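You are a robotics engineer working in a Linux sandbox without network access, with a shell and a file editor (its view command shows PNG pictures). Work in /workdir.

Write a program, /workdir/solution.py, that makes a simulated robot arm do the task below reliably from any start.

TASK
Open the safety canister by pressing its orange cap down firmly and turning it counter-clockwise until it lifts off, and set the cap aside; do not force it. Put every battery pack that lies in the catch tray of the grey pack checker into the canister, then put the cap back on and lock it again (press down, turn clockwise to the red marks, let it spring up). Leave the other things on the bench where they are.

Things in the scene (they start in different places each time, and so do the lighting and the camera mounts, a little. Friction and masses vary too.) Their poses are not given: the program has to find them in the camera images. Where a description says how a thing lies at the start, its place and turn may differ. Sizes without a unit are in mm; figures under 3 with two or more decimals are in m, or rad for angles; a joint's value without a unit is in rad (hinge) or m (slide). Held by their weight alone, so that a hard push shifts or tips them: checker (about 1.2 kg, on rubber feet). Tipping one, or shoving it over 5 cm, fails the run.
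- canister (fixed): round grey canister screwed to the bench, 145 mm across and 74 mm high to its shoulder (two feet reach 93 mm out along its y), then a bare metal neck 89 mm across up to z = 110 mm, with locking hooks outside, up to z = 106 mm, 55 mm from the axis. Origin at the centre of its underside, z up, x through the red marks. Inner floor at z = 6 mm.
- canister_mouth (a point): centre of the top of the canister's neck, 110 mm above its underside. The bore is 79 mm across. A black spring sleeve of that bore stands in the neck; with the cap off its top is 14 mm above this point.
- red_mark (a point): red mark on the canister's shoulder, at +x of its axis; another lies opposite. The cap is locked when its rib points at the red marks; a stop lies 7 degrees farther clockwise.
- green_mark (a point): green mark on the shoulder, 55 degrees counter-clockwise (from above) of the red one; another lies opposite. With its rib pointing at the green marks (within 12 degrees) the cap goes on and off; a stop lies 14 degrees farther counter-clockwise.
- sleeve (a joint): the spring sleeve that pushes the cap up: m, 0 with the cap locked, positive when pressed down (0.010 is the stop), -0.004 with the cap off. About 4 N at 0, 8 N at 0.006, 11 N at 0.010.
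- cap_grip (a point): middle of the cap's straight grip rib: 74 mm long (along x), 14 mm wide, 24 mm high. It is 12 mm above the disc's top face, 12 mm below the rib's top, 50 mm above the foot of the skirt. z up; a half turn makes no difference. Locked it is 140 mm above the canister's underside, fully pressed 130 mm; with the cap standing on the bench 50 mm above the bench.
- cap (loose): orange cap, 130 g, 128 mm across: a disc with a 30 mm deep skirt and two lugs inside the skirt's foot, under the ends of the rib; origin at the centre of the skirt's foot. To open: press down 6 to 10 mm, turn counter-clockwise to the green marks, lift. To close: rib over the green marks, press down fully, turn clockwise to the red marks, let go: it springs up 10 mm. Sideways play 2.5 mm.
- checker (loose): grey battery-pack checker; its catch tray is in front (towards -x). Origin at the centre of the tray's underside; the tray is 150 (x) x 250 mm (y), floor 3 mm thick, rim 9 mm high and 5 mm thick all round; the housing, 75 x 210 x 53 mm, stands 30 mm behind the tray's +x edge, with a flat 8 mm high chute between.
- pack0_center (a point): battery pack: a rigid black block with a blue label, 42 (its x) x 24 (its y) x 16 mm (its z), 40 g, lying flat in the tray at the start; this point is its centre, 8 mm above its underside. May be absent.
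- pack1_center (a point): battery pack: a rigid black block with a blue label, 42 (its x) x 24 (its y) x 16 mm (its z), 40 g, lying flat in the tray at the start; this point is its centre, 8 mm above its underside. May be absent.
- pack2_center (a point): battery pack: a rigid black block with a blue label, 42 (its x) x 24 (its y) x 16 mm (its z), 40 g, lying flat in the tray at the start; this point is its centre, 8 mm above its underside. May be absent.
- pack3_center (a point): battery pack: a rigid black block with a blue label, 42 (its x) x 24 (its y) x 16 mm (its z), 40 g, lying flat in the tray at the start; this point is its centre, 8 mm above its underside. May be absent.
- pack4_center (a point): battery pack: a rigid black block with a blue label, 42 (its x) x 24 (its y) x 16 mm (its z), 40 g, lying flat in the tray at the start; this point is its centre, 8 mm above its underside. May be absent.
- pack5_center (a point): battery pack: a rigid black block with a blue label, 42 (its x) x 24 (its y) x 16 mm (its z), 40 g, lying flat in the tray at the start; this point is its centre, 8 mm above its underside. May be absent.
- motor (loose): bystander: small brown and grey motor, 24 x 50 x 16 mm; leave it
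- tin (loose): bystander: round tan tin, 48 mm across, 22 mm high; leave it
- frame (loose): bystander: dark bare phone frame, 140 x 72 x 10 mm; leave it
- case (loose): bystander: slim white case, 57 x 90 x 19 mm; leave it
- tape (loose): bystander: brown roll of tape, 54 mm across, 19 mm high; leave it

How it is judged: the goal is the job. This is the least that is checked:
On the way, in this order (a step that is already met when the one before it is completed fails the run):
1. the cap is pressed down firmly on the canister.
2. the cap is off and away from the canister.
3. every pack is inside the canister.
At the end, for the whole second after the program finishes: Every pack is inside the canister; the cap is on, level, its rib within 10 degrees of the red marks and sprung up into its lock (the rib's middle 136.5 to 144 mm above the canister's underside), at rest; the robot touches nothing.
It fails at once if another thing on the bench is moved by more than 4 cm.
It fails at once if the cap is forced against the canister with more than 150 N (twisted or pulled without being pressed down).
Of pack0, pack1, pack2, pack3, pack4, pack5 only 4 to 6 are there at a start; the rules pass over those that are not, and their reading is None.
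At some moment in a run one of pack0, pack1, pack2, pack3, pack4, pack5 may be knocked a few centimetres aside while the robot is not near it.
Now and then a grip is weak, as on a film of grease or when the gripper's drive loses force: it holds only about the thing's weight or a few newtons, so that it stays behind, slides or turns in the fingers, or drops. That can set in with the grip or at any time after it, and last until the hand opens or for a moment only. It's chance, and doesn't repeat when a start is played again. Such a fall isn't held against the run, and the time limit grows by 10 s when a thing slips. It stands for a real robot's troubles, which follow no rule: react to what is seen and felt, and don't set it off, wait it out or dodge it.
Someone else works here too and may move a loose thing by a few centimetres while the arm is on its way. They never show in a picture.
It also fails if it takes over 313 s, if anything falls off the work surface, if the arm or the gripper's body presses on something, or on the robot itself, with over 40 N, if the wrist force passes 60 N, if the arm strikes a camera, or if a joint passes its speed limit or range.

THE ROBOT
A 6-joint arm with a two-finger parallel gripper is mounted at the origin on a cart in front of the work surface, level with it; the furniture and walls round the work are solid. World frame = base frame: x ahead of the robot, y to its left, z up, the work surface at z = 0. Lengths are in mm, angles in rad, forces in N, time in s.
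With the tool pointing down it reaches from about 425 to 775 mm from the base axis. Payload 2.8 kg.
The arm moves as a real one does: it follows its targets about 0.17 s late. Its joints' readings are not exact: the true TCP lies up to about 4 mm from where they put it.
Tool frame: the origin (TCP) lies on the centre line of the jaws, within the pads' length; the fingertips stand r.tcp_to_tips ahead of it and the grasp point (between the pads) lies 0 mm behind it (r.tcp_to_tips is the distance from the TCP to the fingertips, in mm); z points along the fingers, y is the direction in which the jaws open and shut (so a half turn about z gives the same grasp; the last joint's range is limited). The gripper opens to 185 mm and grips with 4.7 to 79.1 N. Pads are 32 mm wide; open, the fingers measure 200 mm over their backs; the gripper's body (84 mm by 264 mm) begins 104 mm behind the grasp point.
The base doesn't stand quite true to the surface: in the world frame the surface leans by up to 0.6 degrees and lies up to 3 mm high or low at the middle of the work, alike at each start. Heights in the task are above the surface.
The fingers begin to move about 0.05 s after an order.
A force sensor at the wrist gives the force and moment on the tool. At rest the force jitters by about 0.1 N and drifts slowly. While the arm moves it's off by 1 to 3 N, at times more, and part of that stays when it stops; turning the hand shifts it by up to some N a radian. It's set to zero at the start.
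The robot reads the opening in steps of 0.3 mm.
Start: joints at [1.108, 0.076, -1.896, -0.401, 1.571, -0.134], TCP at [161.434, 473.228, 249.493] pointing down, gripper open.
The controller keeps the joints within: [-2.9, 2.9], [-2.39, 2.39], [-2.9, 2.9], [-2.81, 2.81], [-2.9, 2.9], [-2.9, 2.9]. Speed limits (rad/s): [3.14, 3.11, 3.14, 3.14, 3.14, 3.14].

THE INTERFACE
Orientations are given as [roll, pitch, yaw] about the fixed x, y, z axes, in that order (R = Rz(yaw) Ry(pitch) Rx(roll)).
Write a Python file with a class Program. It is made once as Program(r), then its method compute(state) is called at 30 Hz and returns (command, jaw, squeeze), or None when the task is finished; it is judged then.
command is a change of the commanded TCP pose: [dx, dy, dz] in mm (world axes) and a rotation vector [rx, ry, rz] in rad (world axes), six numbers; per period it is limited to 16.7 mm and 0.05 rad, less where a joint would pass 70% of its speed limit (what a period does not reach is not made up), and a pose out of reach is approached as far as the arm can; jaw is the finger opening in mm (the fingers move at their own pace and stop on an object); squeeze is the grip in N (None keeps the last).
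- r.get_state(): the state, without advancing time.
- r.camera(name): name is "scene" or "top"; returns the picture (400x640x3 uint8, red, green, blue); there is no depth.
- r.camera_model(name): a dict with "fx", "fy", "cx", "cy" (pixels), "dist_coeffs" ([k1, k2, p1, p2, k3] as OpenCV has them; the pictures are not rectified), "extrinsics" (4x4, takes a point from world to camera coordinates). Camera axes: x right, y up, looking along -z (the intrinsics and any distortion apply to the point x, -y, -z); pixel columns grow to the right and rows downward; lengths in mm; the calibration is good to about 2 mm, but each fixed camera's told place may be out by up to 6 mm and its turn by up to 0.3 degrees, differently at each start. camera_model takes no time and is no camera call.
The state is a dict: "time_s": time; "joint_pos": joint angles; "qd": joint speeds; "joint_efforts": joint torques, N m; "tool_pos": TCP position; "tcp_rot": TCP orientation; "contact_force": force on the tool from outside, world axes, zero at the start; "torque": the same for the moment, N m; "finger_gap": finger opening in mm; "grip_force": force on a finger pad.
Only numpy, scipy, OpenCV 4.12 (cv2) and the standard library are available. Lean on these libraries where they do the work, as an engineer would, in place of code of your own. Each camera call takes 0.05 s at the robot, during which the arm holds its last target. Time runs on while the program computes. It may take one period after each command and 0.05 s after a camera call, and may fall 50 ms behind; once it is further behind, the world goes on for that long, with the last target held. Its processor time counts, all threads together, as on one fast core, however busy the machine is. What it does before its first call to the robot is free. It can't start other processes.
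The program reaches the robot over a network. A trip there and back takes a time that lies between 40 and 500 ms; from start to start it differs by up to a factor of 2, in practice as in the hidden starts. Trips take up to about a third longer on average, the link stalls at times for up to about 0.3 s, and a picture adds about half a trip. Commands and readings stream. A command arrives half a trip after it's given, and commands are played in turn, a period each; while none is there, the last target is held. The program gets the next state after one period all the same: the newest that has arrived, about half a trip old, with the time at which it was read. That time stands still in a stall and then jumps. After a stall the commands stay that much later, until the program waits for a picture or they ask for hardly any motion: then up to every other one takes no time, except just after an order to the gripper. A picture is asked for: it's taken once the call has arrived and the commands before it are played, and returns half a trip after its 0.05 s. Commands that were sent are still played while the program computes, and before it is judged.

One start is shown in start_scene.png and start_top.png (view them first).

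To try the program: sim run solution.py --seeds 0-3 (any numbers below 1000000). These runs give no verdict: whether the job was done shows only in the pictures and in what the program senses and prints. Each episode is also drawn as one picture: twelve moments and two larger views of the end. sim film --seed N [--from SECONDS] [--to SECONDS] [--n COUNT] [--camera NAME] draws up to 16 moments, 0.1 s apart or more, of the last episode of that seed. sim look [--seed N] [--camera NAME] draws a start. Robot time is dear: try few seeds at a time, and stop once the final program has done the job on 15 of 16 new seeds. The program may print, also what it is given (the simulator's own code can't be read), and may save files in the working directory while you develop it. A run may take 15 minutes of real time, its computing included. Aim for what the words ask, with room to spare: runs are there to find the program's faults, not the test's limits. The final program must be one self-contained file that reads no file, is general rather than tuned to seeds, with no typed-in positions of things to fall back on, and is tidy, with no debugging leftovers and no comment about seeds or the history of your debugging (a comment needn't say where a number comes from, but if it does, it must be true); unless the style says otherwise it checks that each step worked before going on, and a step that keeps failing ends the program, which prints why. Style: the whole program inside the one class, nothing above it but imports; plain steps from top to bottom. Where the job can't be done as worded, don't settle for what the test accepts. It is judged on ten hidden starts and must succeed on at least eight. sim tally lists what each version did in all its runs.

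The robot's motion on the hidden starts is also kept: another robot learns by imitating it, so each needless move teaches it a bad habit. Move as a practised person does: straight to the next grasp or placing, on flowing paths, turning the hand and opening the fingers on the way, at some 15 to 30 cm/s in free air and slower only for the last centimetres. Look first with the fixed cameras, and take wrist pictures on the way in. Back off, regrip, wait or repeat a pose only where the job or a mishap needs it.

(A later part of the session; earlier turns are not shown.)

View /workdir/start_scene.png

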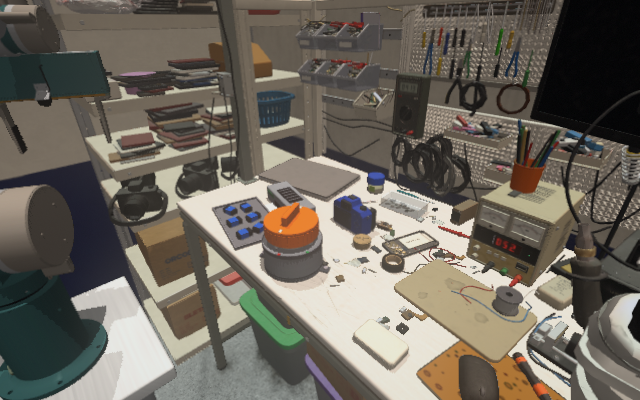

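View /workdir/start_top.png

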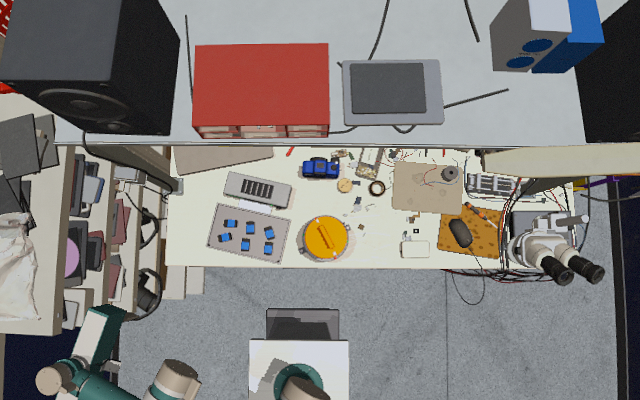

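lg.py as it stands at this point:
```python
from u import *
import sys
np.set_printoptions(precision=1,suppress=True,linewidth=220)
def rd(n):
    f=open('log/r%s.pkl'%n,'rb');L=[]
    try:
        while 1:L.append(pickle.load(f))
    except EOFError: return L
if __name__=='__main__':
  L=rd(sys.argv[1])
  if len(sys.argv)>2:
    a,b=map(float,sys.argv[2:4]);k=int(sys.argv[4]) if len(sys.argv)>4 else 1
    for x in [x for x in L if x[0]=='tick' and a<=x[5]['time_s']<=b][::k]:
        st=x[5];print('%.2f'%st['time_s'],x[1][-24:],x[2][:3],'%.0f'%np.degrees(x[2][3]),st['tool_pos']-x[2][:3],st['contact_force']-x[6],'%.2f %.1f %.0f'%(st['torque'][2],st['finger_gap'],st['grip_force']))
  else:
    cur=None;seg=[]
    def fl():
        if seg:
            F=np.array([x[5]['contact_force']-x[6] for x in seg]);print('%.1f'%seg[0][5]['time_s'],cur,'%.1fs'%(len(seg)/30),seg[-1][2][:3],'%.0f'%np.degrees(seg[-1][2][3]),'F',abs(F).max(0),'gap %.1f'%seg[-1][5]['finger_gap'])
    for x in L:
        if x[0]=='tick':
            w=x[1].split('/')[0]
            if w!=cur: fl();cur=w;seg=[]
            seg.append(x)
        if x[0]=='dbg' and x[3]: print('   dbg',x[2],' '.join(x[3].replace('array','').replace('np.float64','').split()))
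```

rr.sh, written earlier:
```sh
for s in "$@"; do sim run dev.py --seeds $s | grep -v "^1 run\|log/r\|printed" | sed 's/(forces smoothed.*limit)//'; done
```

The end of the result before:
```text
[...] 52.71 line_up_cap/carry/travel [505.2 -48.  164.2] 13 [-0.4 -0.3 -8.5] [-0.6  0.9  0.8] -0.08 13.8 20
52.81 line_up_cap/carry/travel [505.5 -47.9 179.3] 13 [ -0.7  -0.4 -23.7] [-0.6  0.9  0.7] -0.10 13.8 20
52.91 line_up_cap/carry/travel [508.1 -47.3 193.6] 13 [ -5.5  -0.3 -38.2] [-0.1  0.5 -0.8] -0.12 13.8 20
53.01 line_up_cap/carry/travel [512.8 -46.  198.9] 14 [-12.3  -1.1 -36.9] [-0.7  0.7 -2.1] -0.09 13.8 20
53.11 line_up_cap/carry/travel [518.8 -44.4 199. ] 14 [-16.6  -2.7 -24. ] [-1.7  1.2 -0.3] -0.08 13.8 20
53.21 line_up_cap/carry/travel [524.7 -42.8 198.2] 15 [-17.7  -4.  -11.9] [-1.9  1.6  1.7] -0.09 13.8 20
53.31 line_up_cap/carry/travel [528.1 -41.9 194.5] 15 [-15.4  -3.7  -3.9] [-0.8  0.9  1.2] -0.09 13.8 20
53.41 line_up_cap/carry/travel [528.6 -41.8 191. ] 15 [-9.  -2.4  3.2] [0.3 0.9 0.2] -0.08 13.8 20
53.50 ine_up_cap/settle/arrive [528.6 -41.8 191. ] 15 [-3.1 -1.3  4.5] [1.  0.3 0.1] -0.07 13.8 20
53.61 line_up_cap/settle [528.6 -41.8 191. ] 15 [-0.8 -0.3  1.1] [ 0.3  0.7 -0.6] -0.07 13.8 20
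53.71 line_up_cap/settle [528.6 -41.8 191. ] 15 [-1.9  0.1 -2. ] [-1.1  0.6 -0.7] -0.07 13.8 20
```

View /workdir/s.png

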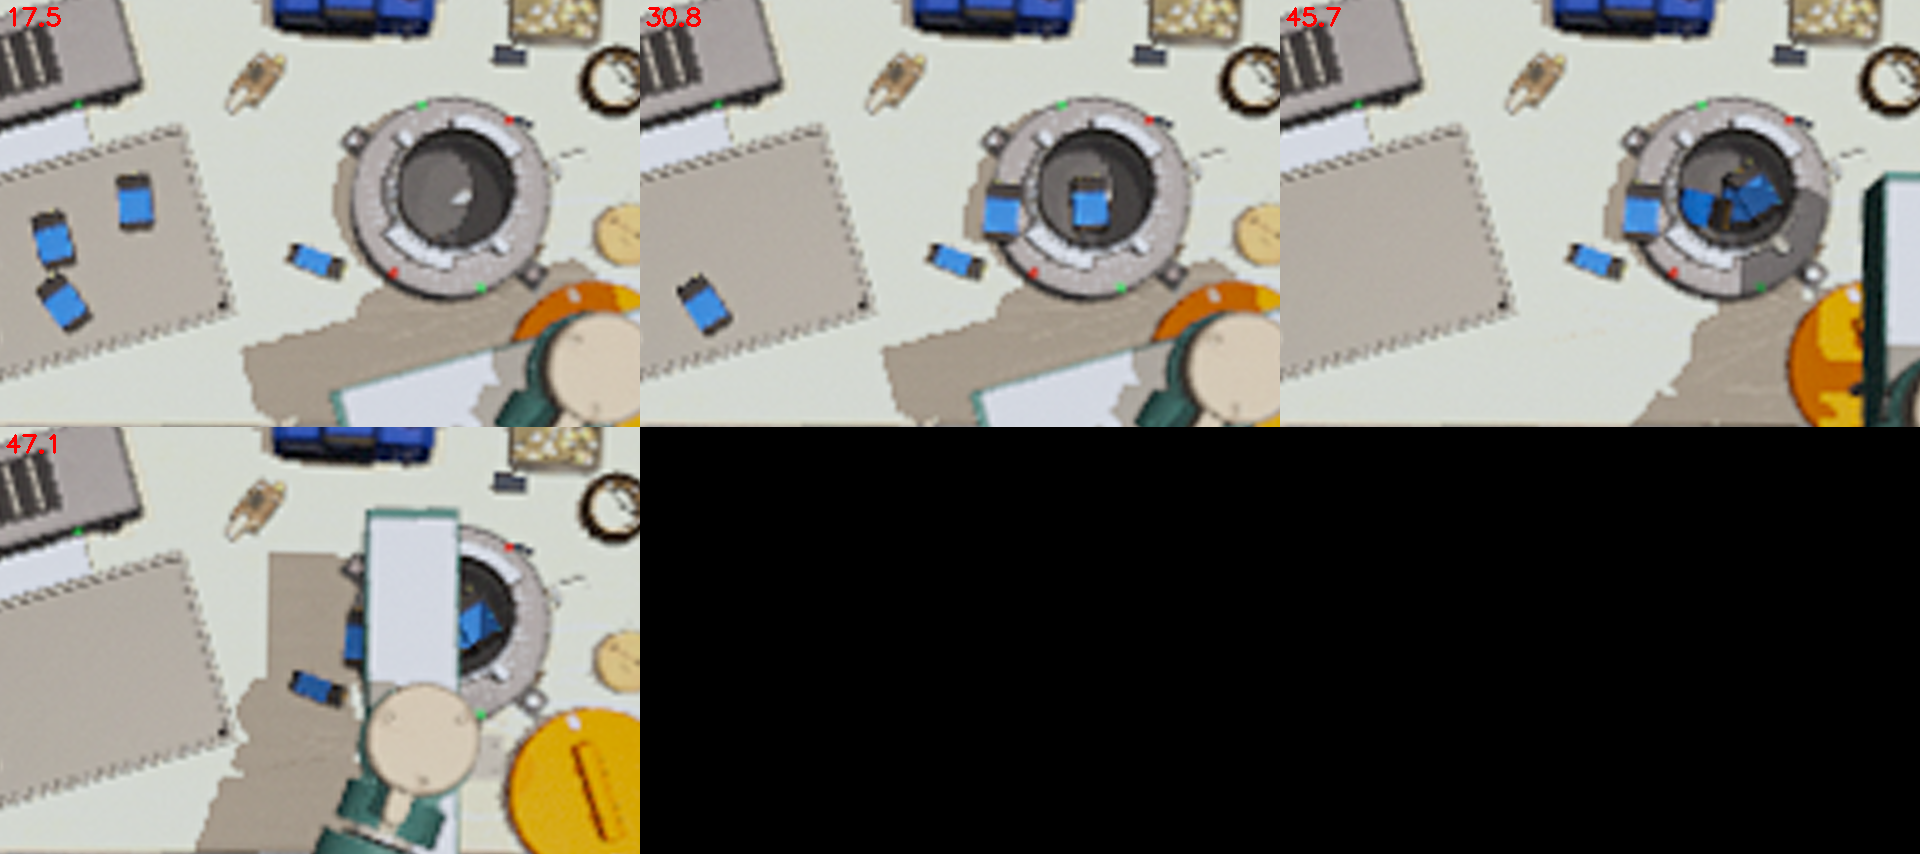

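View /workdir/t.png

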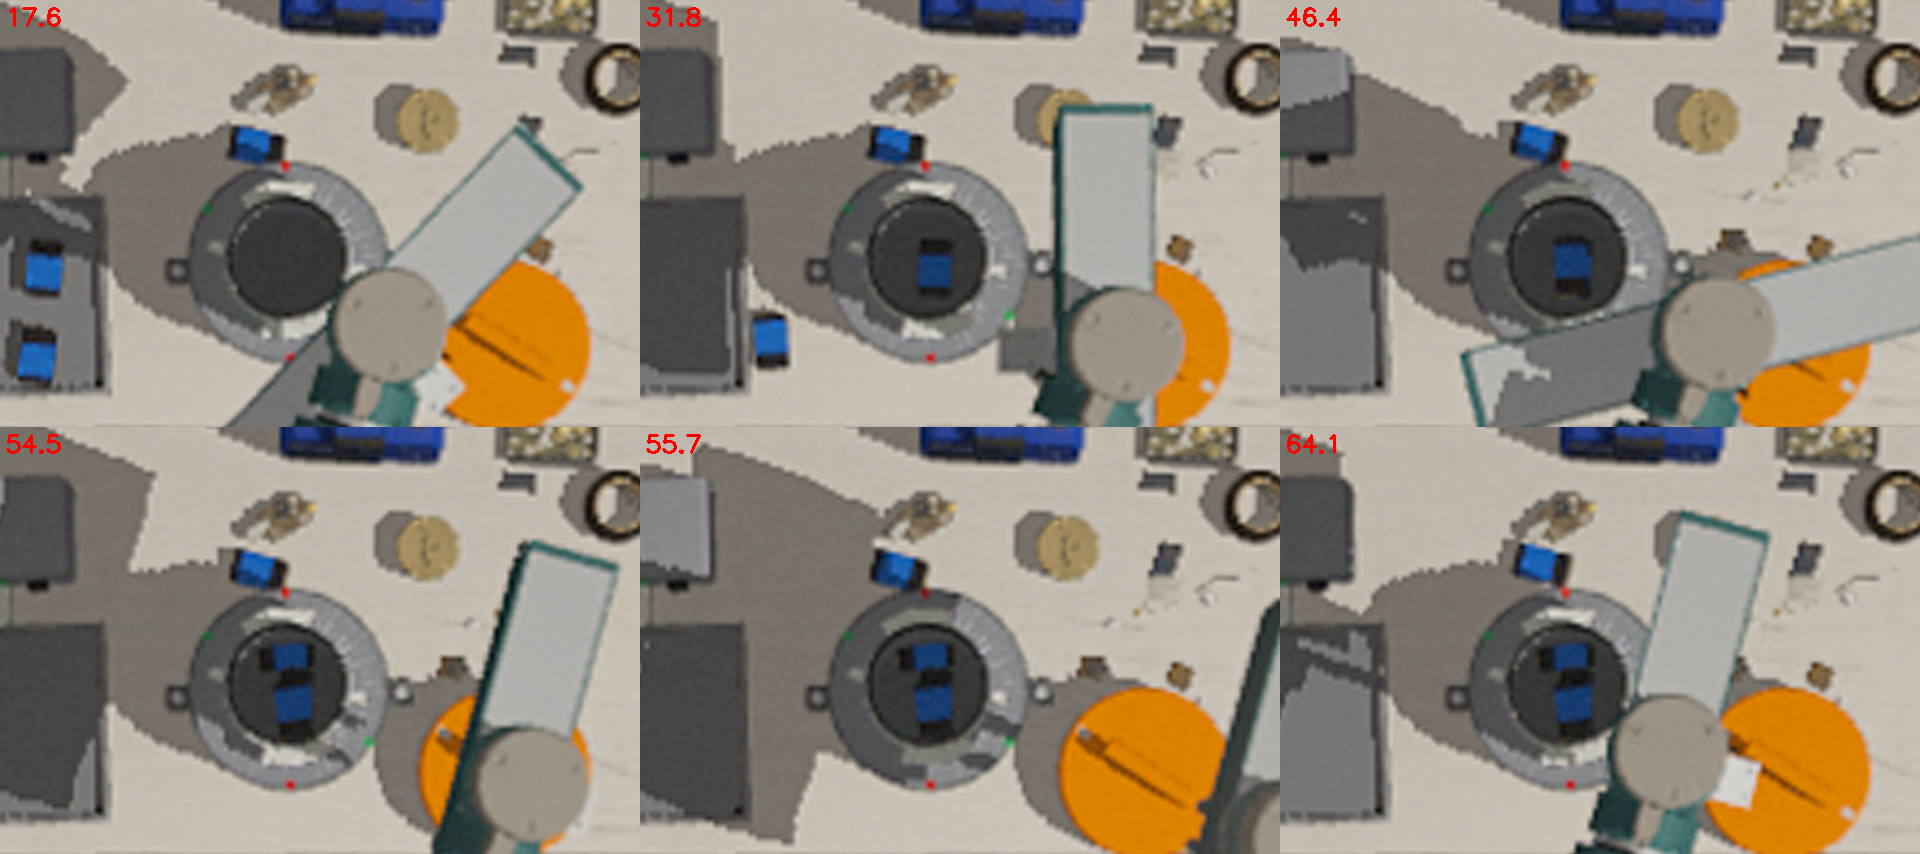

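```bash
cd /workdir; python3 lg.py 14 83.7 88.6 3; python3 - <<'E'
from lg import *
np.set_printoptions(precision=2)
for x in rd(18):
    if x[0]=='tick' and 53.1<x[5]['time_s']<53.5: print(x[5]['time_s'],x[2],x[5]['qd'],x[5]['joint_pos'],x[5]['tcp_rot'])
E
```

```text
83.72 press_and_turn/turn_cap [548.3 -51.8 130.6] 16 [ 1.7 -0.2 -1.6] [-0.5  1.2 19.2] -0.04 14.1 20
83.83 press_and_turn/turn_cap [548.3 -51.7 130.7] 11 [ 1.7 -0.3 -1.8] [-0.1  0.4 21.3] 0.03 14.4 11
83.93 press_and_turn/turn_cap [548.2 -51.6 130.9] 5 [ 1.5 -0.4 -1.9] [ 0.6 -1.1 19.1] 0.03 16.1 10
84.03 ess_and_turn/let_go/wait [548.2 -51.6 130.9] 3 [ 1.4 -0.4 -2. ] [ 0.3 -1.3 18.7] 0.04 18.0 9
84.13 /reach_seated_cap/travel [548.2 -51.6 131.5] 3 [ 1.2 -0.4 -2.5] [ 0.9 -2.1 18. ] 0.04 21.3 9
84.23 /reach_seated_cap/travel [548.3 -51.6 134.5] 6 [ 0.9 -0.4 -5.5] [-0.8 -1.1 17.9] 0.35 22.0 12
84.33 /reach_seated_cap/travel [548.5 -51.5 140. ] 10 [  0.3  -2.9 -10.8] [ -1.4 -18.2  17.7] 0.20 31.5 8
84.43 /reach_seated_cap/travel [548.8 -51.5 146.9] 16 [ -0.9  -2.5 -17.6] [ 2.7 -5.9  9.8] -0.03 35.4 4
84.47 /reach_seated_cap/travel [548.9 -51.4 151.6] 20 [ -1.3  -1.8 -22.1] [ 3.8 -4.2  9.1] -0.06 35.8 4
84.47 /reach_seated_cap/travel [549.  -51.4 153.6] 22 [ -1.4  -1.8 -24.1] [ 3.8 -4.2  9.1] -0.06 35.8 4
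84.72 /reach_seated_cap/travel [549.  -51.4 152.2] 22 [ -1.8  -0.  -12.5] [ 0.4 -0.4 -0.1] -0.04 36.1 1
84.83 /reach_seated_cap/travel [549.  -51.4 147.1] 22 [-2.6  0.2 -6.2] [-1.2 -0.7 -2.7] -0.03 36.1 0
84.92 n/reach_seated_cap/creep [549.  -51.4 144.2] 22 [-3.   0.2 -1.3] [-2.2 -0.6 -3.6] -0.01 44.9 0
85.03 n/reach_seated_cap/creep [549.  -51.4 141.7] 22 [-2.6  0.2  4.5] [-2.4 -0.1 -2.7] 0.00 51.2 0
85.12 n/reach_seated_cap/creep [549.  -51.4 140.9] 22 [-2.   0.   6.7] [-1.6 -0.8 -2.1] 0.00 51.8 0
85.22 n/reach_seated_cap/creep [549.  -51.4 140.9] 22 [-1.1  0.   7.1] [-1.9 -0.6 -3. ] 0.01 51.2 0
85.33 n/reach_seated_cap/creep [549.  -51.4 140.9] 22 [ 1.5 -0.5  6.6] [-1.9 -0.8 -2.4] 0.00 36.1 0
85.42 n/reach_seated_cap/creep [549.  -51.4 139. ] 22 [ 1.  -0.3  5.3] [-2.1 -0.6 -3.4] -0.00 21.3 0
85.53 n/reach_seated_cap/creep [549.  -51.4 136.5] 22 [0.2 0.5 4.4] [-2.3  1.7 -1.3] -0.04 16.1 1
85.62 n/reach_seated_cap/creep [549.  -51.4 134.1] 22 [0.2 0.7 6. ] [-2.9  1.8 -0.2] -0.03 15.7 1
85.73 n/reach_seated_cap/creep [549.  -51.4 134. ] 22 [0.2 0.7 6. ] [-3.3  1.7  0.1] -0.03 15.4 1
85.83 n/reach_seated_cap/creep [549.  -51.4 133.2] 22 [0.2 0.7 6. ] [-3.   1.8 -0.2] -0.04 15.4 1
85.92 n/reach_seated_cap/creep [549.  -51.4 131.3] 22 [0.2 0.7 6. ] [-2.9  2.   1.1] -0.05 15.4 2
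86.03 n/reach_seated_cap/creep [549.  -51.4 128.8] 22 [0.2 0.7 5.7] [-2.5  2.2  2.1] -0.03 15.4 3
86.12 n/reach_seated_cap/creep [549.  -51.4 127.3] 22 [0.2 0.7 6. ] [-3.4  2.1  3.1] -0.04 15.4 3
86.22 n/reach_seated_cap/creep [549.  -51.4 126.3] 22 [0.3 0.7 6. ] [-4.5  2.7  4.1] -0.04 15.4 3
86.33 and_turn/press_cap/creep [549.  -51.4 126.2] 22 [0.3 0.7 4.6] [-5.7  2.5  5.5] -0.03 15.4 4
86.42 press_and_turn/press_cap [549.  -51.4 130.1] 22 [ 0.4  0.7 -1.2] [-13.5   4.5  20.3] 0.03 15.4 12
86.53 _and_turn/press_cap/wait [549.  -51.4 130.1] 22 [ 1.6  0.4 -1.2] [-13.4   2.   23.3] 0.04 15.4 13
86.63 press_and_turn/press_cap [549.  -51.4 130.1] 22 [ 2.   0.3 -1.3] [-23.9   2.8  35.7] 0.08 15.7 19
86.72 press_and_turn/press_cap [549.  -51.4 130.1] 22 [ 2.1  0.3 -1.2] [-12.9   2.4  27.7] -0.48 14.8 41
86.83 press_and_turn/turn_cap [549.  -51.4 130.3] 21 [ 2.2  0.2 -1.4] [-2.  -0.8 22. ] -0.30 14.1 57
86.93 press_and_turn/turn_cap [549.  -51.4 130.4] 18 [ 2.1  0.2 -1.5] [ 3.  -1.6 16.7] -0.31 14.1 56
87.03 press_and_turn/turn_cap [549.  -51.4 130.4] 14 [ 2.1  0.2 -1.5] [ 4.  -1.7 15.6] -0.31 14.1 56
87.13 press_and_turn/turn_cap [549.  -51.4 130.5] 9 [ 2.   0.3 -1.6] [-0.1 -1.2 19.6] -0.18 14.1 55
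87.23 press_and_turn/turn_cap [549.  -51.4 130.6] 3 [ 1.6  0.2 -1.7] [-2.3 -3.3 19.4] 0.31 13.8 55
87.33 press_and_turn/turn_cap [549.  -51.4 130.8] -4 [ 1.4  0.  -1.9] [-4.9 -3.6 21.1] 0.42 13.8 55
87.43 press_and_turn/turn_cap [549.  -51.4 130.9] -11 [ 1.2 -0.1 -2. ] [-6.1 -4.2 21.2] 0.42 13.8 56
87.52 press_and_turn/turn_cap [549.  -51.4 131.1] -17 [ 1.2 -0.  -2.2] [-4.5 -3.3 19.6] 0.39 13.8 56
87.62 press_and_turn/turn_cap [549.  -51.4 131.2] -23 [ 1.2 -0.  -2.3] [-2.9 -2.9 18.6] 0.36 13.8 56
87.72 press_and_turn/turn_cap [549.  -51.4 131.3] -27 [ 1.1  0.  -2.4] [-3.  -2.7 17.8] 0.37 13.8 56
87.83 press_and_turn/turn_cap [549.  -51.4 131.4] -31 [ 0.9  0.1 -2.5] [-2.8 -2.1 16.7] 0.35 13.8 58
87.92 press_and_turn/turn_cap [549.  -51.4 131.4] -32 [ 0.8  0.1 -2.5] [-1.8 -2.  16.9] 0.36 13.8 58
88.02 press_and_turn/turn_cap [549.  -51.4 131.5] -33 [ 0.7  0.1 -2.6] [-1.7 -2.6 16.6] 0.35 13.8 57
88.13 press_and_turn/turn_cap [549.  -51.4 131.5] -33 [ 0.6  0.1 -2.6] [-1.9 -2.4 16.7] 0.34 13.8 55
88.23 and_turn/turn_cap/arrive [549.  -51.4 131.5] -33 [ 0.5  0.1 -2.6] [-1.7 -2.4 15.5] 0.35 13.8 55
88.33 let_cap_spring_up/travel [549.  -51.4 132.8] -33 [ 0.5  0.1 -3.9] [-1.4 -2.9 14.9] 0.35 13.8 55
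88.43 let_cap_spring_up/travel [549.  -51.4 136.1] -33 [ 0.5  0.1 -7.2] [-0.2 -2.8 13.5] 0.32 14.1 26
88.53 let_cap_spring_up/travel [549.  -51.4 139.9] -33 [  0.3   0.2 -10.9] [ 1.7 -2.2  8.4] -0.02 16.4 6
53.1083 [518.83 -44.4  199.     0.25   0.02  -0.15] [ 0.12 -0.63  0.66  1.56 -0.18  0.04] [-0.3   0.25 -2.43 -1.39  1.7  -0.51] [ 3.11 -0.32  0.23]
53.1417 [521.06 -43.81 198.97   0.25   0.01  -0.12] [ 0.15 -0.56  0.78  1.7  -0.22  0.05] [-0.29  0.23 -2.4  -1.34  1.7  -0.5 ] [ 3.11 -0.3   0.23]
53.175 [523.03 -43.29 198.71   0.25   0.01  -0.09] [ 0.18 -0.46  0.88  1.77 -0.26  0.06] [-0.29  0.21 -2.37 -1.28  1.69 -0.5 ] [ 3.11 -0.29  0.23]
53.2083 [524.72 -42.84 198.17   0.26   0.01  -0.06] [ 0.2  -0.35  0.96  1.82 -0.28  0.07] [-0.28  0.19 -2.34 -1.22  1.68 -0.5 ] [ 3.11 -0.27  0.24]
53.2417 [526.15 -42.46 197.31   0.26   0.    -0.04] [ 0.22 -0.23  1.04  1.88 -0.31  0.08] [-0.27  0.19 -2.31 -1.16  1.67 -0.5 ] [ 3.11 -0.25  0.24]
53.275 [527.27 -42.16 196.1    0.26   0.    -0.02] [ 0.23 -0.11  1.13  1.96 -0.33  0.09] [-0.27  0.18 -2.27 -1.09  1.66 -0.49] [ 3.12 -0.23  0.24]
53.3083 [528.08 -41.95 194.54   0.26   0.    -0.01] [ 0.24 -0.01  1.21  2.   -0.35  0.1 ] [-0.26  0.18 -2.23 -1.03  1.65 -0.49] [ 3.12 -0.2   0.24]
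53.3417 [528.5  -41.84 192.8    0.26   0.    -0.  ] [ 0.24  0.04  1.25  1.96 -0.34  0.1 ] [-0.25  0.18 -2.19 -0.96  1.64 -0.49] [ 3.12 -0.17  0.24]
53.375 [528.61 -41.81 191.55   0.26   0.    -0.  ] [ 0.23  0.11  1.24  1.84 -0.32  0.1 ] [-0.24  0.18 -2.15 -0.9   1.62 -0.49] [ 3.13 -0.14  0.25]
53.4083 [528.62 -41.8  191.     0.26   0.     0.  ] [ 0.21  0.17  1.18  1.67 -0.29  0.09] [-0.24  0.19 -2.11 -0.84  1.61 -0.48] [ 3.13 -0.12  0.25]
53.4417 [528.62 -41.8  191.     0.26   0.     0.  ] [ 0.19  0.22  1.07  1.46 -0.26  0.08] [-0.23  0.19 -2.07 -0.79  1.6  -0.48] [ 3.13 -0.1   0.25]
53.4667 [528.62 -41.8  191.     0.26   0.     0.  ] [ 0.17  0.24  0.96  1.28 -0.23  0.08] [-0.22  0.2  -2.05 -0.75  1.6  -0.48] [ 3.13 -0.08  0.25]
```

```bash
cd /workdir && wc -l solution.py && sed -n 1,560p solution.py
```

```bash
cd /workdir && sed -n 561,1200p solution.py
```

```bash
cd /workdir && cat mk.py devtail.py inj1.py inj2.py rr.sh lg.py sm.py; ls
```

```text
1245 solution.py
import cv2
import numpy as np
from scipy import ndimage, optimize
from scipy.spatial.transform import Rotation


class Program:
    """Opens the canister, fills it with the packs from the tray and locks it again.

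    The job is a generator (see job) that yields one target pose per control period.
    A pose is [x, y, z, yaw, tilt about x, tilt about y] of the hand, which points down when untilted.
    A cap's pose is [x, y, height of the skirt's foot, tilt about x, tilt about y].
    Lengths are in mm; the heights of things are above the bench.
    """

    PERIOD = 1 / 30
    FAST = 280.0                # mm/s in free air
    ACCEL = 900.0               # mm/s^2
    TURN_ARM = 220.0            # mm of path that count as much as a radian of turn
    TRIES = 6

    CAP_RADIUS = 62.6           # of the orange outline as the cameras see it
    DISC_TOP = 38.0             # above the foot of the skirt
    RIB_WIDTH = 14.0
    LOCKED_FOOT = 90.0          # foot of the skirt with the cap locked,
    OPEN_FOOT = 94.0            # resting unlocked on the sleeve,
    PRESSED_FOOT = 80.0         # and pressed to the stop
    UNLOCK_TURN = np.radians(55)
    SLEEVE_TOP = 124.0
    INNER_FLOOR = 6.0
    PILE_LIMIT = 104.0          # a pile this high stays under the pressed cap
    FLAT, ON_SIDE, ON_END = (42.0, 24.0, 16.0), (42.0, 16.0, 24.0), (24.0, 16.0, 42.0)  # a pack's length, width, height

    HAND_REACH = 104.0          # from the TCP back to the gripper's body
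    HAND_HALF = np.array([30.0, 132.0])  # half the footprint of that body
    HAND_PLATE = (23.5, 127.0, 222.0)    # its white top: half width, half length, height over the TCP
    # Keep-out zone for the gripper's body at the bench's left end: the rack, and the post with its cables.
    RACK_Y = 502.0
    POST_OUTLINE = np.array([[690, 420], [650, 380], [625, 352], [603, 351], [595, 390], [578, 425], [536, 450]])

    LEAN = np.array([-0.0055, 0.0044])  # slope of the bench in the robot's coordinates, measured by touch

    CELL = 2.5
    MAP = np.stack(np.meshgrid(np.arange(330, 780, CELL), np.arange(-450, 450, CELL), indexing="ij"), -1)

    class Failure(Exception):
        """A step that cannot be completed."""

    class Mishap(Exception):
        """Something went wrong that a fresh look and another try can mend."""

    class Slip(Mishap):
        """The thing has left the fingers."""

    class WeakGrip(Mishap):
        """The fingers have lost their force before the thing has got far."""

    def __init__(self, r):
        self.r = r
        self.tips = float(r.tcp_to_tips)
        self.models = {name: r.camera_model(name) for name in ("top", "scene")}
        self.shift = {name: np.zeros(3) for name in self.models}  # each camera's world minus the robot's
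        self.calibrated = False
        self.level = 0.0        # the bench's height under the canister in the robot's coordinates
        self.level_felt = False

        self.state = r.get_state()
        self.pose = np.r_[self.state["tool_pos"], self.state["tcp_rot"][2], 0, 0]  # as commanded
        self.speed = 0.0
        self.jaw, self.squeeze = float(self.state["finger_gap"]), 12.0
        self.held = None        # width of the thing in the fingers
        self.force_zero = np.zeros(3)

        self.inside = 0
        self.pile, self.pile_yaw = self.INNER_FLOOR, 0.0
        self.failed_grasps = []
        self.steps = self.job()

    def compute(self, state):
        self.state = state
        try:
            target = next(self.steps)
        except StopIteration:
            return None
        except (self.Failure, self.Mishap) as why:
            print(f"Stopped: {why}.")
            return None
        move = target[:3] - self.pose[:3]
        turn = (self.attitude(target) * self.attitude(self.pose).inv()).as_rotvec()
        self.pose = target.copy()
        return [*move, *turn], self.jaw, self.squeeze

    # ------------------------------------------------------------------ the job

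    def job(self):
        self.look_at_bench()
        yield from self.open_canister()
        yield from self.fill_canister()
        yield from self.close_canister()
        print(f"Done: {self.inside} packs in the canister, cap locked.")

    def look_at_bench(self):
        """Finds the canister, the packs and a place for the cap."""
        top, scene = self.r.camera("top"), self.r.camera("scene")
        cap, match = self.fit_cap({"top": top}, self.spot_cap("top", top, self.LOCKED_FOOT))
        from_side, side_match = self.fit_cap({"scene": scene}, cap)
        if min(match, side_match) < 0.4:
            raise self.Failure("the cap is not to be seen")
        self.rib = self.rib_heading("top", top, cap)[0]
        self.red = self.red_heading(top, cap, self.rib)

        # Until the hand has been seen, each camera is trusted half.
        self.shift["top"][:2] = (cap - from_side)[:2] / 2
        self.shift["scene"] = -self.shift["top"]
        self.canister = (cap + from_side)[:2] / 2
        self.cap = np.r_[self.canister, cap[2:]]
        self.cap_bias, self.cap_match = np.zeros(2), 0.0

        self.scenery = self.blue_scenery(top)
        labels = self.label_centres(top)
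        if len(labels) == 0:
            raise self.Failure("no packs are to be seen")
        self.tray = self.find_tray(top, np.median(labels, axis=0))
        labels = labels[self.in_tray(labels)]
        self.packs = [dict(self.fit_pack(top, label, np.delete(labels, i, 0), 3.0, [self.FLAT]), label=label.copy())
                      for i, label in enumerate(labels)]
        self.total = len(self.packs)
        if not 4 <= self.total <= 6:
            raise self.Failure(f"{self.total} packs seen in the tray, where there should be 4 to 6")
        self.label_bias = np.zeros(2)
        slips = [slip for slip in (self.label_slip(scene, pack) for pack in self.packs) if slip is not None]
        if slips:
            self.label_bias = np.median(slips, axis=0)

        self.spot, room = self.free_spot(top)
        if room < -4:
            raise self.Failure("the bench has no room for the cap")

    def open_canister(self):
        for _ in range(self.TRIES):
            try:
                if self.cap_is_seated():
                    yield from self.reach_seated_cap(self.red + self.UNLOCK_TURN)
                    yield from self.press_and_turn(self.red + self.UNLOCK_TURN)
                else:
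                    yield from self.grip_loose_cap()
                yield from self.set_cap_aside()
                return
            except self.Mishap as what:
                yield from self.let_go(what)
                yield from self.look_for_cap()
                if self.cap_is_aside():
                    return
        raise self.Failure("the cap would not come off")

    def fill_canister(self):
        mishaps = 0
        while self.inside < self.total:
            if not self.packs:
                raise self.Failure(f"{self.total - self.inside} of the packs cannot be found")
            pack, grasp = self.choose_grasp()
            try:
                yield from self.pick_pack(pack, grasp)
                yield from self.put_pack(pack, grasp)
                self.inside += 1
                self.update_packs(self.r.camera("top"))
                if len(self.packs) != self.total - self.inside:
                    yield from self.look_for_packs()
            except self.Mishap as what:
                mishaps += 1
                if mishaps > 2 * self.TRIES:
                    raise self.Failure(f"the packs keep giving trouble: {what}")
                if not isinstance(what, self.Slip):
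                    self.failed_grasps.append(grasp)
                near_mouth = self.held and np.linalg.norm(self.state["tool_pos"][:2] - self.canister) < 70
                yield from self.let_go(what)
                yield from self.look_for_packs()
                if near_mouth and len(self.packs) < self.total - self.inside:  # it has fallen in
                    self.inside += 1
                    self.pile += pack["shape"][2]
            self.total = max(self.total, self.inside + sum(self.in_tray(p["xy"]) for p in self.packs))

    def close_canister(self):
        for _ in range(self.TRIES):
            try:
                if self.cap_is_seated():
                    yield from self.reach_seated_cap(self.red)
                else:
                    yield from self.grip_loose_cap()
                    if not (yield from self.line_up_cap()):
                        yield from self.set_cap_aside()
                        raise self.Mishap("the cap hung askew in the fingers")
                    yield from self.lower_cap()
                yield from self.press_and_turn(self.red)
                yield from self.let_cap_spring_up()
                return
            except self.Mishap as what:
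                yield from self.let_go(what)
                yield from self.look_for_cap()
                if self.cap_is_locked():
                    return
        raise self.Failure("the cap would not lock")

    def let_go(self, mishap):
        """Reports a mishap and frees whatever is still in the fingers."""
        print(f"At {self.state['time_s']:.1f} s: {mishap}.")
        self.held = None
        self.jaw = max(self.jaw, self.state["finger_gap"] + 5)
        yield from self.wait(0.1)

    # ------------------------------------------------------------------ handling the cap

    def on_disc(self, foot):
        """Height of the TCP with the fingertips on the disc of a cap whose foot is at the given height."""
        return self.level + foot + self.DISC_TOP + self.tips

    def rise(self, xy):
        """How much higher the bench is at a place than under the canister."""
        return (xy - self.canister) @ self.LEAN

    def cap_is_seated(self):
        return (np.linalg.norm(self.cap[:2] - self.canister) < 7 and self.cap[2] < self.OPEN_FOOT + 6
                and np.linalg.norm(self.cap[3:]) < 0.1)

    def cap_is_aside(self):
        return (np.linalg.norm(self.cap[:2] - self.canister) > 150 and self.cap[2] == 0
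                and self.box_distance(self.cap[:2], *self.tray, [75, 125]) > 60)

    def cap_is_locked(self):
        return (self.cap_is_seated() and self.cap[2] > self.LOCKED_FOOT - 3
                and abs(self.half_turn(self.rib - self.red)) < np.radians(5))

    def green_yaw(self):
        """The hand's yaw with the rib over the green marks, from which it can turn to the red ones."""
        return self.nearest_yaw(self.red + self.UNLOCK_TURN, self.canister, -self.UNLOCK_TURN)

    def reach_seated_cap(self, heading):
        """Puts the fingers astride the rib of the cap on the canister, ready to turn it to the heading."""
        yaw = self.nearest_yaw(self.rib, self.canister, self.half_turn(heading - self.rib))
        height = self.on_disc(self.cap[2])
        yield from self.travel(self.route([*self.canister, height + 15, yaw, 0, 0], clear=height + 50), jaw=52)
        if not self.calibrated:
            yield from self.calibrate()
        self.force_zero = self.state["contact_force"].copy()
        yield from self.travel([(self.moved(xy=self.canister, z=height + 7), 60, 0)], end=25)
        self.jaw, self.squeeze = self.RIB_WIDTH + 1.5, 5.0  # fingertips that slid on the disc would drag the cap
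        if not (yield from self.creep(self.on_disc(self.PRESSED_FOOT) - 8, 25, 5.5)):
            raise self.Mishap("the cap is not under the fingers")

    def calibrate(self):
        """Ties the cameras to the robot by a picture of the resting hand above the cap."""
        yield from self.settle()
        self.pose[:3] = self.state["tool_pos"]
        for _ in range(3):
            offset = self.hand_offset(self.r.camera("top"), self.r.get_state())
            if offset is not None:
                break
        else:
            raise self.Failure("the top camera does not show the hand")
        self.move_map(-offset)
        self.calibrated = True

    def move_map(self, offset):
        """Shifts all that the cameras have located, and will locate, in the robot's coordinates."""
        for shift in self.shift.values():
            shift[:2] -= offset
        for xy in (self.canister, self.cap[:2], self.spot, self.tray[0]):
            xy += offset
        for pack in self.packs:
            pack["xy"] += offset
            pack["label"] += offset

    def press_and_turn(self, heading):
        """Presses the cap down and turns its rib to the heading, gripping anew if the rib twists in the fingers."""
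        for _ in range(self.TRIES):
            try:
                yield from self.press_cap()
                yield from self.turn_cap(heading)
                return
            except self.WeakGrip as what:
                yield from self.let_go(what)
                self.jaw = 36
                self.cap = np.r_[self.canister, self.LOCKED_FOOT, 0, 0]
                yield from self.reach_seated_cap(heading)
        raise self.Failure("the cap would not turn")

    def press_cap(self):
        """Presses the cap to its stop with the fingertips and grips the rib."""
        stop = self.on_disc(self.PRESSED_FOOT)
        self.jaw = self.RIB_WIDTH + 1  # so that the fingertips settle on the disc
        if not (yield from self.creep(stop - 10, 10, 18)):
            raise self.Mishap("the cap's stop was not felt")
        self.stop_height = self.state["tool_pos"][2]
        yield self.moved(z=self.stop_height + 1.2)
        if self.stop_height > stop + (2.5 if self.level_felt else 8):
            raise self.Mishap("the cap will not go fully down")
        if not self.level_felt:
            self.level, self.level_felt = self.stop_height - stop, True
        self.jaw, self.squeeze = 0, 45.0
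        yield from self.wait(0.17)
        for _ in range(30):
            if self.state["finger_gap"] < self.RIB_WIDTH + 0.6 and self.force()[2] < 24:
                break
            yield self.pose
        if abs(self.state["finger_gap"] - self.RIB_WIDTH) > 2:
            raise self.Mishap("the rib is not in the fingers")
        self.held = self.RIB_WIDTH

    def turn_cap(self, heading):
        """Turns the pressed cap about the canister's axis, giving way to force."""
        angle = self.half_turn(heading - self.pose[3])
        share = np.linspace(0, 1, int((0.3 + abs(angle)) / self.PERIOD) + 1)
        torque_zero = self.state["torque"][2]
        for step in np.r_[np.diff(share * share * (3 - 2 * share)) * angle, np.zeros(6)]:
            force = self.force()
            if abs(self.state["torque"][2] - torque_zero) > 1.5 or np.linalg.norm(force) > 45:
                raise self.Mishap("the cap resists turning")
            spread = self.state["finger_gap"] - self.RIB_WIDTH
            if spread > 2.5:
                self.rib = self.state["tcp_rot"][2] - np.sign(angle) * spread / 32  # the pads are 32 mm wide
                raise self.WeakGrip("the rib twisted in the fingers")
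            side = np.linalg.norm(force[:2])
            xy = self.canister + (self.pose[:2] - self.canister) @ self.axes(step)
            xy += force[:2] / max(side, 1) * 0.015 * np.clip(side - 8, 0, 15)
            too_high = self.state["tool_pos"][2] > self.stop_height + 1.2
            z = self.pose[2] + 0.01 * np.clip(force[2] - 15, 0, 10) - 0.06 * too_high
            yield self.moved(xy=xy, z=z, yaw=self.pose[3] + step)
        yield from self.arrive(5.0)
        self.squeeze = 20.0

    def set_cap_aside(self):
        """Lifts the gripped cap, carries it to the free spot and lets go when it stands."""
        bearing = np.arctan2(self.spot[1], self.spot[0])
        yaws = [yaw for yaw in self.pose[3] + np.radians(np.arange(-100, 101, 5)) if abs(yaw - bearing) < 2.55]
        yaw = max(yaws, key=lambda y: min(self.hand_room_on_way(self.pose, self.spot, y), 25) - abs(y - self.pose[3]))
        rest = self.on_disc(self.rise(self.spot))
        legs = self.route([*self.spot, rest + 22, yaw, 0, 0], clear=self.on_disc(self.SLEEVE_TOP + 24), rounding=22)
        legs.append((np.r_[self.spot, rest + 5, yaw, 0, 0], 50, 0))
        regrip = None
        if self.pose[2] < self.on_disc(self.OPEN_FOOT + 2) and np.linalg.norm(self.pose[:2] - self.canister) < 10:
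            legs.insert(0, (self.moved(z=self.on_disc(self.OPEN_FOOT + 10)), 60, 0))  # gently past the hooks
            regrip = self.moved(z=self.on_disc(self.OPEN_FOOT) + 1)
        yield from self.carry(legs, regrip, end=10, limit=25)
        if not (yield from self.creep(rest - 8, 10, 2.5)):
            raise self.Mishap("the bench was not felt under the cap")
        touch = self.state["tool_pos"].copy()
        self.held, self.jaw = None, self.RIB_WIDTH + 2  # no wider until the fingertips are off the disc
        yield self.moved(z=touch[2] + 3.5)
        self.cap, self.rib = np.r_[touch[:2], 0, 0, 0], yaw
        self.remember_cap(self.r.camera("scene"))
        yield from self.wait(0.07)
        self.jaw = 36

    def remember_cap(self, scene):
        """Notes how the scene camera sees the cap standing on the bench, to tell later if it has been moved."""
        seen, self.cap_match = self.fit_cap({"scene": scene}, self.cap)
        self.cap_bias = seen[:2] - self.cap[:2]
        if np.linalg.norm(self.cap_bias) > 15:
            self.cap_bias, self.cap_match = np.zeros(2), 0.0
        self.dbg = self.cap_bias, self.cap_match

    def grip_loose_cap(self):
        """Grips the rib of the cap where it stands or leans, after a last look on the way down."""
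        for _ in range(self.TRIES):
            flat = self.cap[2] == 0
            self.hang = self.DISC_TOP + self.tips + (2.5 if flat else 5.0)  # of the skirt's foot under the TCP
            axis = np.r_[Rotation.from_rotvec([*self.cap[3:], 0]).apply([0, 0, 1]), 0, 0, 0]
            foot = self.cap[:3] + [0, 0, self.level + self.rise(self.cap[:2])]
            yaw = self.green_yaw() + self.half_turn(self.rib - self.green_yaw())
            if abs(yaw - np.arctan2(foot[1], foot[0])) > 2.55:
                yaw = self.nearest_yaw(self.rib, self.cap[:2])
            grip = np.r_[foot, yaw, self.cap[3:]] + axis * self.hang
            if self.hand_room(grip[:2], grip[3]) < 0:
                raise self.Failure("the cap lies where the hand cannot get at it")
            yield from self.travel(self.route(grip + axis * 55), jaw=48)
            sure = flat and self.cap_match > 0.35
            if not sure or (yield from self.cap_is_still_there()):
                break
        self.force_zero = self.state["contact_force"].copy()
        yield from self.travel([(grip + axis * (12 if sure else 30), 150, 0), (grip, 40 if sure else 22, 0)], limit=10)
        yield from self.close_on([self.RIB_WIDTH], 20.0)
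        self.hang += self.state["tool_pos"][2] - grip[2]

    def cap_is_still_there(self):
        """Checks the cap's place with the scene camera and finds it again if it has been moved."""
        scene = self.r.camera("scene")
        seen, match = self.fit_cap({"scene": scene}, self.cap)
        self.dbg = seen[:2] - self.cap_bias - self.cap[:2], match
        if match > 0.6 * self.cap_match and np.linalg.norm(seen[:2] - self.cap_bias - self.cap[:2]) < 6:
            return True
        print(f"At {self.state['time_s']:.1f} s: the cap has been moved.")
        seen, match = self.fit_cap({"scene": scene}, self.spot_cap("scene", scene, 0, self.cap))
        rib, contrast = self.rib_heading("scene", scene, seen)
        if match > 0.7 and contrast > 0.2 and abs(self.half_turn(rib - self.rib)) < 0.8:
            self.cap[:2], self.rib = seen[:2] - self.cap_bias, rib
        else:
            yield from self.look_for_cap()
        return False

    def line_up_cap(self):
        """Carries the cap over the neck and moves it onto the axis by sight; false if it hangs askew."""
        yaw = self.green_yaw()
        over = [*self.canister, self.level + self.SLEEVE_TOP + 14 + self.hang, yaw, 0, 0]
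        yield from self.carry(self.route(over, clear=max(over[2] + 8, self.pose[2] + 25), rounding=30), self.pose)
        yield from self.settle()
        self.force_zero = self.state["contact_force"].copy()
        pictures = {name: self.r.camera(name) for name in ("scene", "top")}
        tcp = self.r.get_state()["tool_pos"]
        expected = np.r_[tcp[:2], tcp[2] - self.level - self.hang, 0, 0]
        seen, match = self.fit_cap(pictures, expected, unknowns=3)
        tilt = np.linalg.norm(self.fit_cap(pictures, seen, unknowns=5)[0][3:])
        self.dbg = seen - expected, match, tilt, self.fit_cap({"scene": pictures["scene"]}, expected)[0] - expected
        yield from self.watch(25)
        if match < 0.4 or tilt > np.radians(3.5) or np.abs(seen - expected).max() > 8:
            return False
        self.hang += expected[2] - seen[2]
        # Across the rib the fingers centre the cap, so what is seen there is the map's error.
        across = self.axes(yaw)[1]
        target = self.pose[:2] + self.canister - seen[:2]
        self.move_map(across * ((tcp[:2] - seen[:2]) @ across))
        yield from self.travel([(self.moved(xy=target, z=self.level + self.hang + self.SLEEVE_TOP + 4), 40, 0)], end=30)
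        return True

    def lower_cap(self):
        """Lowers the lined-up cap past the hooks onto the sleeve; if it catches, it goes back to the bench."""
        try:
            yield from self.travel([(self.moved(z=self.level + self.hang + self.OPEN_FOOT + 3), 35, 0)], end=25, limit=12)
        except self.Slip:
            raise
        except self.Mishap:
            yield from self.set_cap_aside()
            raise
        yield from self.creep(self.level + self.hang + self.OPEN_FOOT - 7, 25, 14)

    def let_cap_spring_up(self):
        """Rises with the cap, lets go, and checks that it has come up into its lock."""
        self.held, self.jaw = None, self.RIB_WIDTH + 3
        up = self.on_disc(self.LOCKED_FOOT)
        yield from self.travel([(self.moved(z=up + 6), 40, 0)], end=40)
        self.jaw = 36
        yield from self.travel([(self.moved(z=up + 75), 200, 0)])
        yield from self.settle()
        scene = self.r.camera("scene")
        fits = [self.fit_cap({"scene": scene}, [*self.canister, z])[0] for z in (self.LOCKED_FOOT, self.LOCKED_FOOT - 7)]
        self.cap = min(fits, key=lambda cap: np.linalg.norm(cap[:2] - self.canister))
        self.rib = self.rib_heading("scene", scene, self.cap)[0]
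        self.dbg = fits, np.degrees(self.half_turn(self.rib - self.red))
        if not self.cap_is_locked():
            raise self.Mishap("the cap does not look locked")

    def look_for_cap(self):
        """Moves the hand out of the way and finds the cap, however it lies."""
        rough = self.spot_cap("top", self.r.camera("top"), 45, self.state["tool_pos"])[:2]
        ring = np.array([[0, 0], [70, 0], [-70, 0], [0, 70], [0, -70]])
        yield from self.clear_view(np.vstack([rough + ring, self.state["tool_pos"][:2] + ring]), ("top", "scene"))
        pictures = {name: self.r.camera(name) for name in ("top", "scene")}
        fits = []
        for foot in (0, 30, 60, self.LOCKED_FOOT, self.SLEEVE_TOP):
            guess, _ = self.fit_cap({"top": pictures["top"]}, self.spot_cap("top", pictures["top"], foot))
            fits.append(self.fit_cap(pictures, guess, unknowns=5))
            if fits[-1][1] > 0.85:
                break
        self.cap, match = max(fits, key=lambda fit: fit[1])
        self.rib, contrast = self.rib_heading("top", pictures["top"], self.cap)
        self.dbg = fits, contrast
        if match < 0.4:
            raise self.Failure("the cap cannot be found")
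        if contrast < 0.12 or np.linalg.norm(self.cap[3:]) > np.radians(45):
            raise self.Failure("the cap lies so that its rib cannot be gripped")
        if self.cap[2] < 4 and np.linalg.norm(self.cap[3:]) < 0.06:  # flat on the bench
            self.cap, _ = self.fit_cap({"top": pictures["top"]}, [*self.cap[:2], 0])
            self.remember_cap(pictures["scene"])

    # ------------------------------------------------------------------ handling the packs

    def in_tray(self, points):
        return self.box_distance(points, *self.tray, [75, 125]) < 0

    def housing_distance(self, points):
        centre, yaw = self.tray
        return self.box_distance(points, centre + 142.5 * self.axes(yaw)[0], yaw, [37.5, 105])

    def choose_grasp(self):
        """The pack to take next and how: with room for the fingers and the hand, and little turning."""
        options = []
        for pack in self.packs:
            options.append(self.rate_grasp(pack))
            plain = options[-1][2]
            if plain["room"] < 5 or plain["hand_room"] < 22 or self.failed_grasps:
                options += [self.rate_grasp(pack, slide=slide, spare=spare)
                            for slide in (0, -7, 7, -13, 13, -19, 19) for spare in (8, 5)]
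                options += [self.rate_grasp(pack, lengthwise=True, slide=slide, spare=spare)
                            for slide in (0, -7, 7, -13, 13) for spare in (8, 5)]
            if plain["hand_room"] < 22:
                options += [self.rate_grasp(pack, skew=skew, slide=slide) for skew in (-0.28, 0.28) for slide in (0, -7, 7)]
        _, pack, grasp = max(options, key=lambda option: option[0])
        if grasp["hand_room"] < 0 or grasp["wall_room"] < -3:
            raise self.Failure("a pack lies where the hand cannot get at it")
        return pack, grasp

    def rate_grasp(self, pack, lengthwise=False, skew=0.0, slide=0, spare=8):
        """Score, pack and description of a grasp.

        The fingers are slid along the pack's sides, have spare room on either side, and turn it by skew as they close.
        """
        length, width, height = pack["shape"]
        span = length if lengthwise else width
        yaw = self.nearest_yaw(pack["yaw"] + lengthwise * np.pi / 2 + skew, pack["xy"])
        xy = pack["xy"] + slide * self.axes(yaw)[0]
        half_opening = span / 2 + spare + 18 * abs(skew)
        outline = [[a, side * b] for a in (-16, -8, 0, 8, 16) for side in (1, -1)
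                   for b in (span / 2 + 1, half_opening, half_opening + 7.5)]
        fingers = xy + np.array(outline) @ self.axes(yaw)

        walls = [(np.linalg.norm(fingers - self.canister, axis=1).min() - 58, self.SLEEVE_TOP)]  # room, height
        if pack["ground"] < 60:
            walls.append((np.linalg.norm(fingers - self.canister, axis=1).min() - 77, 76.0))
        if pack["ground"] < 30:
            walls.append((self.housing_distance(fingers).min() - 3, 55.0))
            walls.append((np.linalg.norm(fingers - self.cap[:2], axis=1).min() - 66, 62.0))
        wall_room = min(room for room, _ in walls)
        room = min([wall_room] + [self.box_distance(fingers, p["xy"], p["yaw"], np.array(p["shape"][:2]) / 2).min()
                                  for p in self.packs if p is not pack])
        hand_room = min(self.hand_room_on_way(self.pose, xy, yaw),
                        self.hand_room_on_way(self.moved(xy=self.canister, yaw=yaw), xy, yaw))
        on_rim = np.abs(self.box_distance(fingers, *self.tray, [72.5, 122.5])).min() < 5.5
        over_neck = np.linalg.norm(xy - self.canister) < 115
        failures = sum(np.linalg.norm(g["xy"] - xy) < 4 and abs(self.half_turn(g["yaw"] - yaw)) < 0.15
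                       for g in self.failed_grasps)

        score = (2 * min(room, spare - 1, 5) + 3 * min(wall_room, 0) + min(hand_room - 22, 0) - 3 * failures
                 - 4 * lengthwise - on_rim - 6 * abs(skew) - 0.2 * abs(slide) + 0.1 * spare
                 - 0.5 * abs(yaw - self.pose[3]) - 0.003 * np.linalg.norm(xy - self.canister))
        return score, pack, {
            "xy": xy, "yaw": yaw, "slide": slide, "span": span, "opening": 2 * half_opening,
            "tips": max(pack["ground"] + max(height - 20, 4.5), 11.5 * on_rim, 10.0 * over_neck),
            "wall": max([0.0] + [top for gap, top in walls if gap < 15]),
            "room": room, "wall_room": wall_room, "hand_room": hand_room}

    def pick_pack(self, pack, grasp):
        """Flies to the pack, makes sure on the way down that it still lies there, and grips it."""
        floor = self.level + self.rise(grasp["xy"]) + self.tips
        top = pack["ground"] + pack["shape"][2]
        above = [*grasp["xy"], floor + max(top + 34, grasp["wall"] + 10), grasp["yaw"], 0, 0]
        yield from self.travel(self.route(above), jaw=grasp["opening"])
        slip = self.label_slip(self.r.camera("scene"), pack)
        confirmed = slip is not None and np.linalg.norm(slip) < 1.6
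        self.dbg = slip, grasp, pack["shape"], pack["ground"]
        if slip is not None and not pack["fresh"] and np.linalg.norm(slip) > (1.6 if pack["ground"] == 3 else 3.5):
            raise self.Mishap("a pack has been moved")

        if grasp["wall"]:
            yield from self.settle()
        self.force_zero = self.state["contact_force"].copy()
        margin = 18 if pack["fresh"] and not confirmed else 4  # a fallen pack may lie on top of something
        try:
            yield from self.travel([(self.moved(z=floor + top + margin), 40 if grasp["wall"] else 150, 0),
                                    (self.moved(z=floor + grasp["tips"]), 55 if confirmed and grasp["room"] > 3 else 20, 0)],
                                   limit=7)
        except self.Mishap:
```

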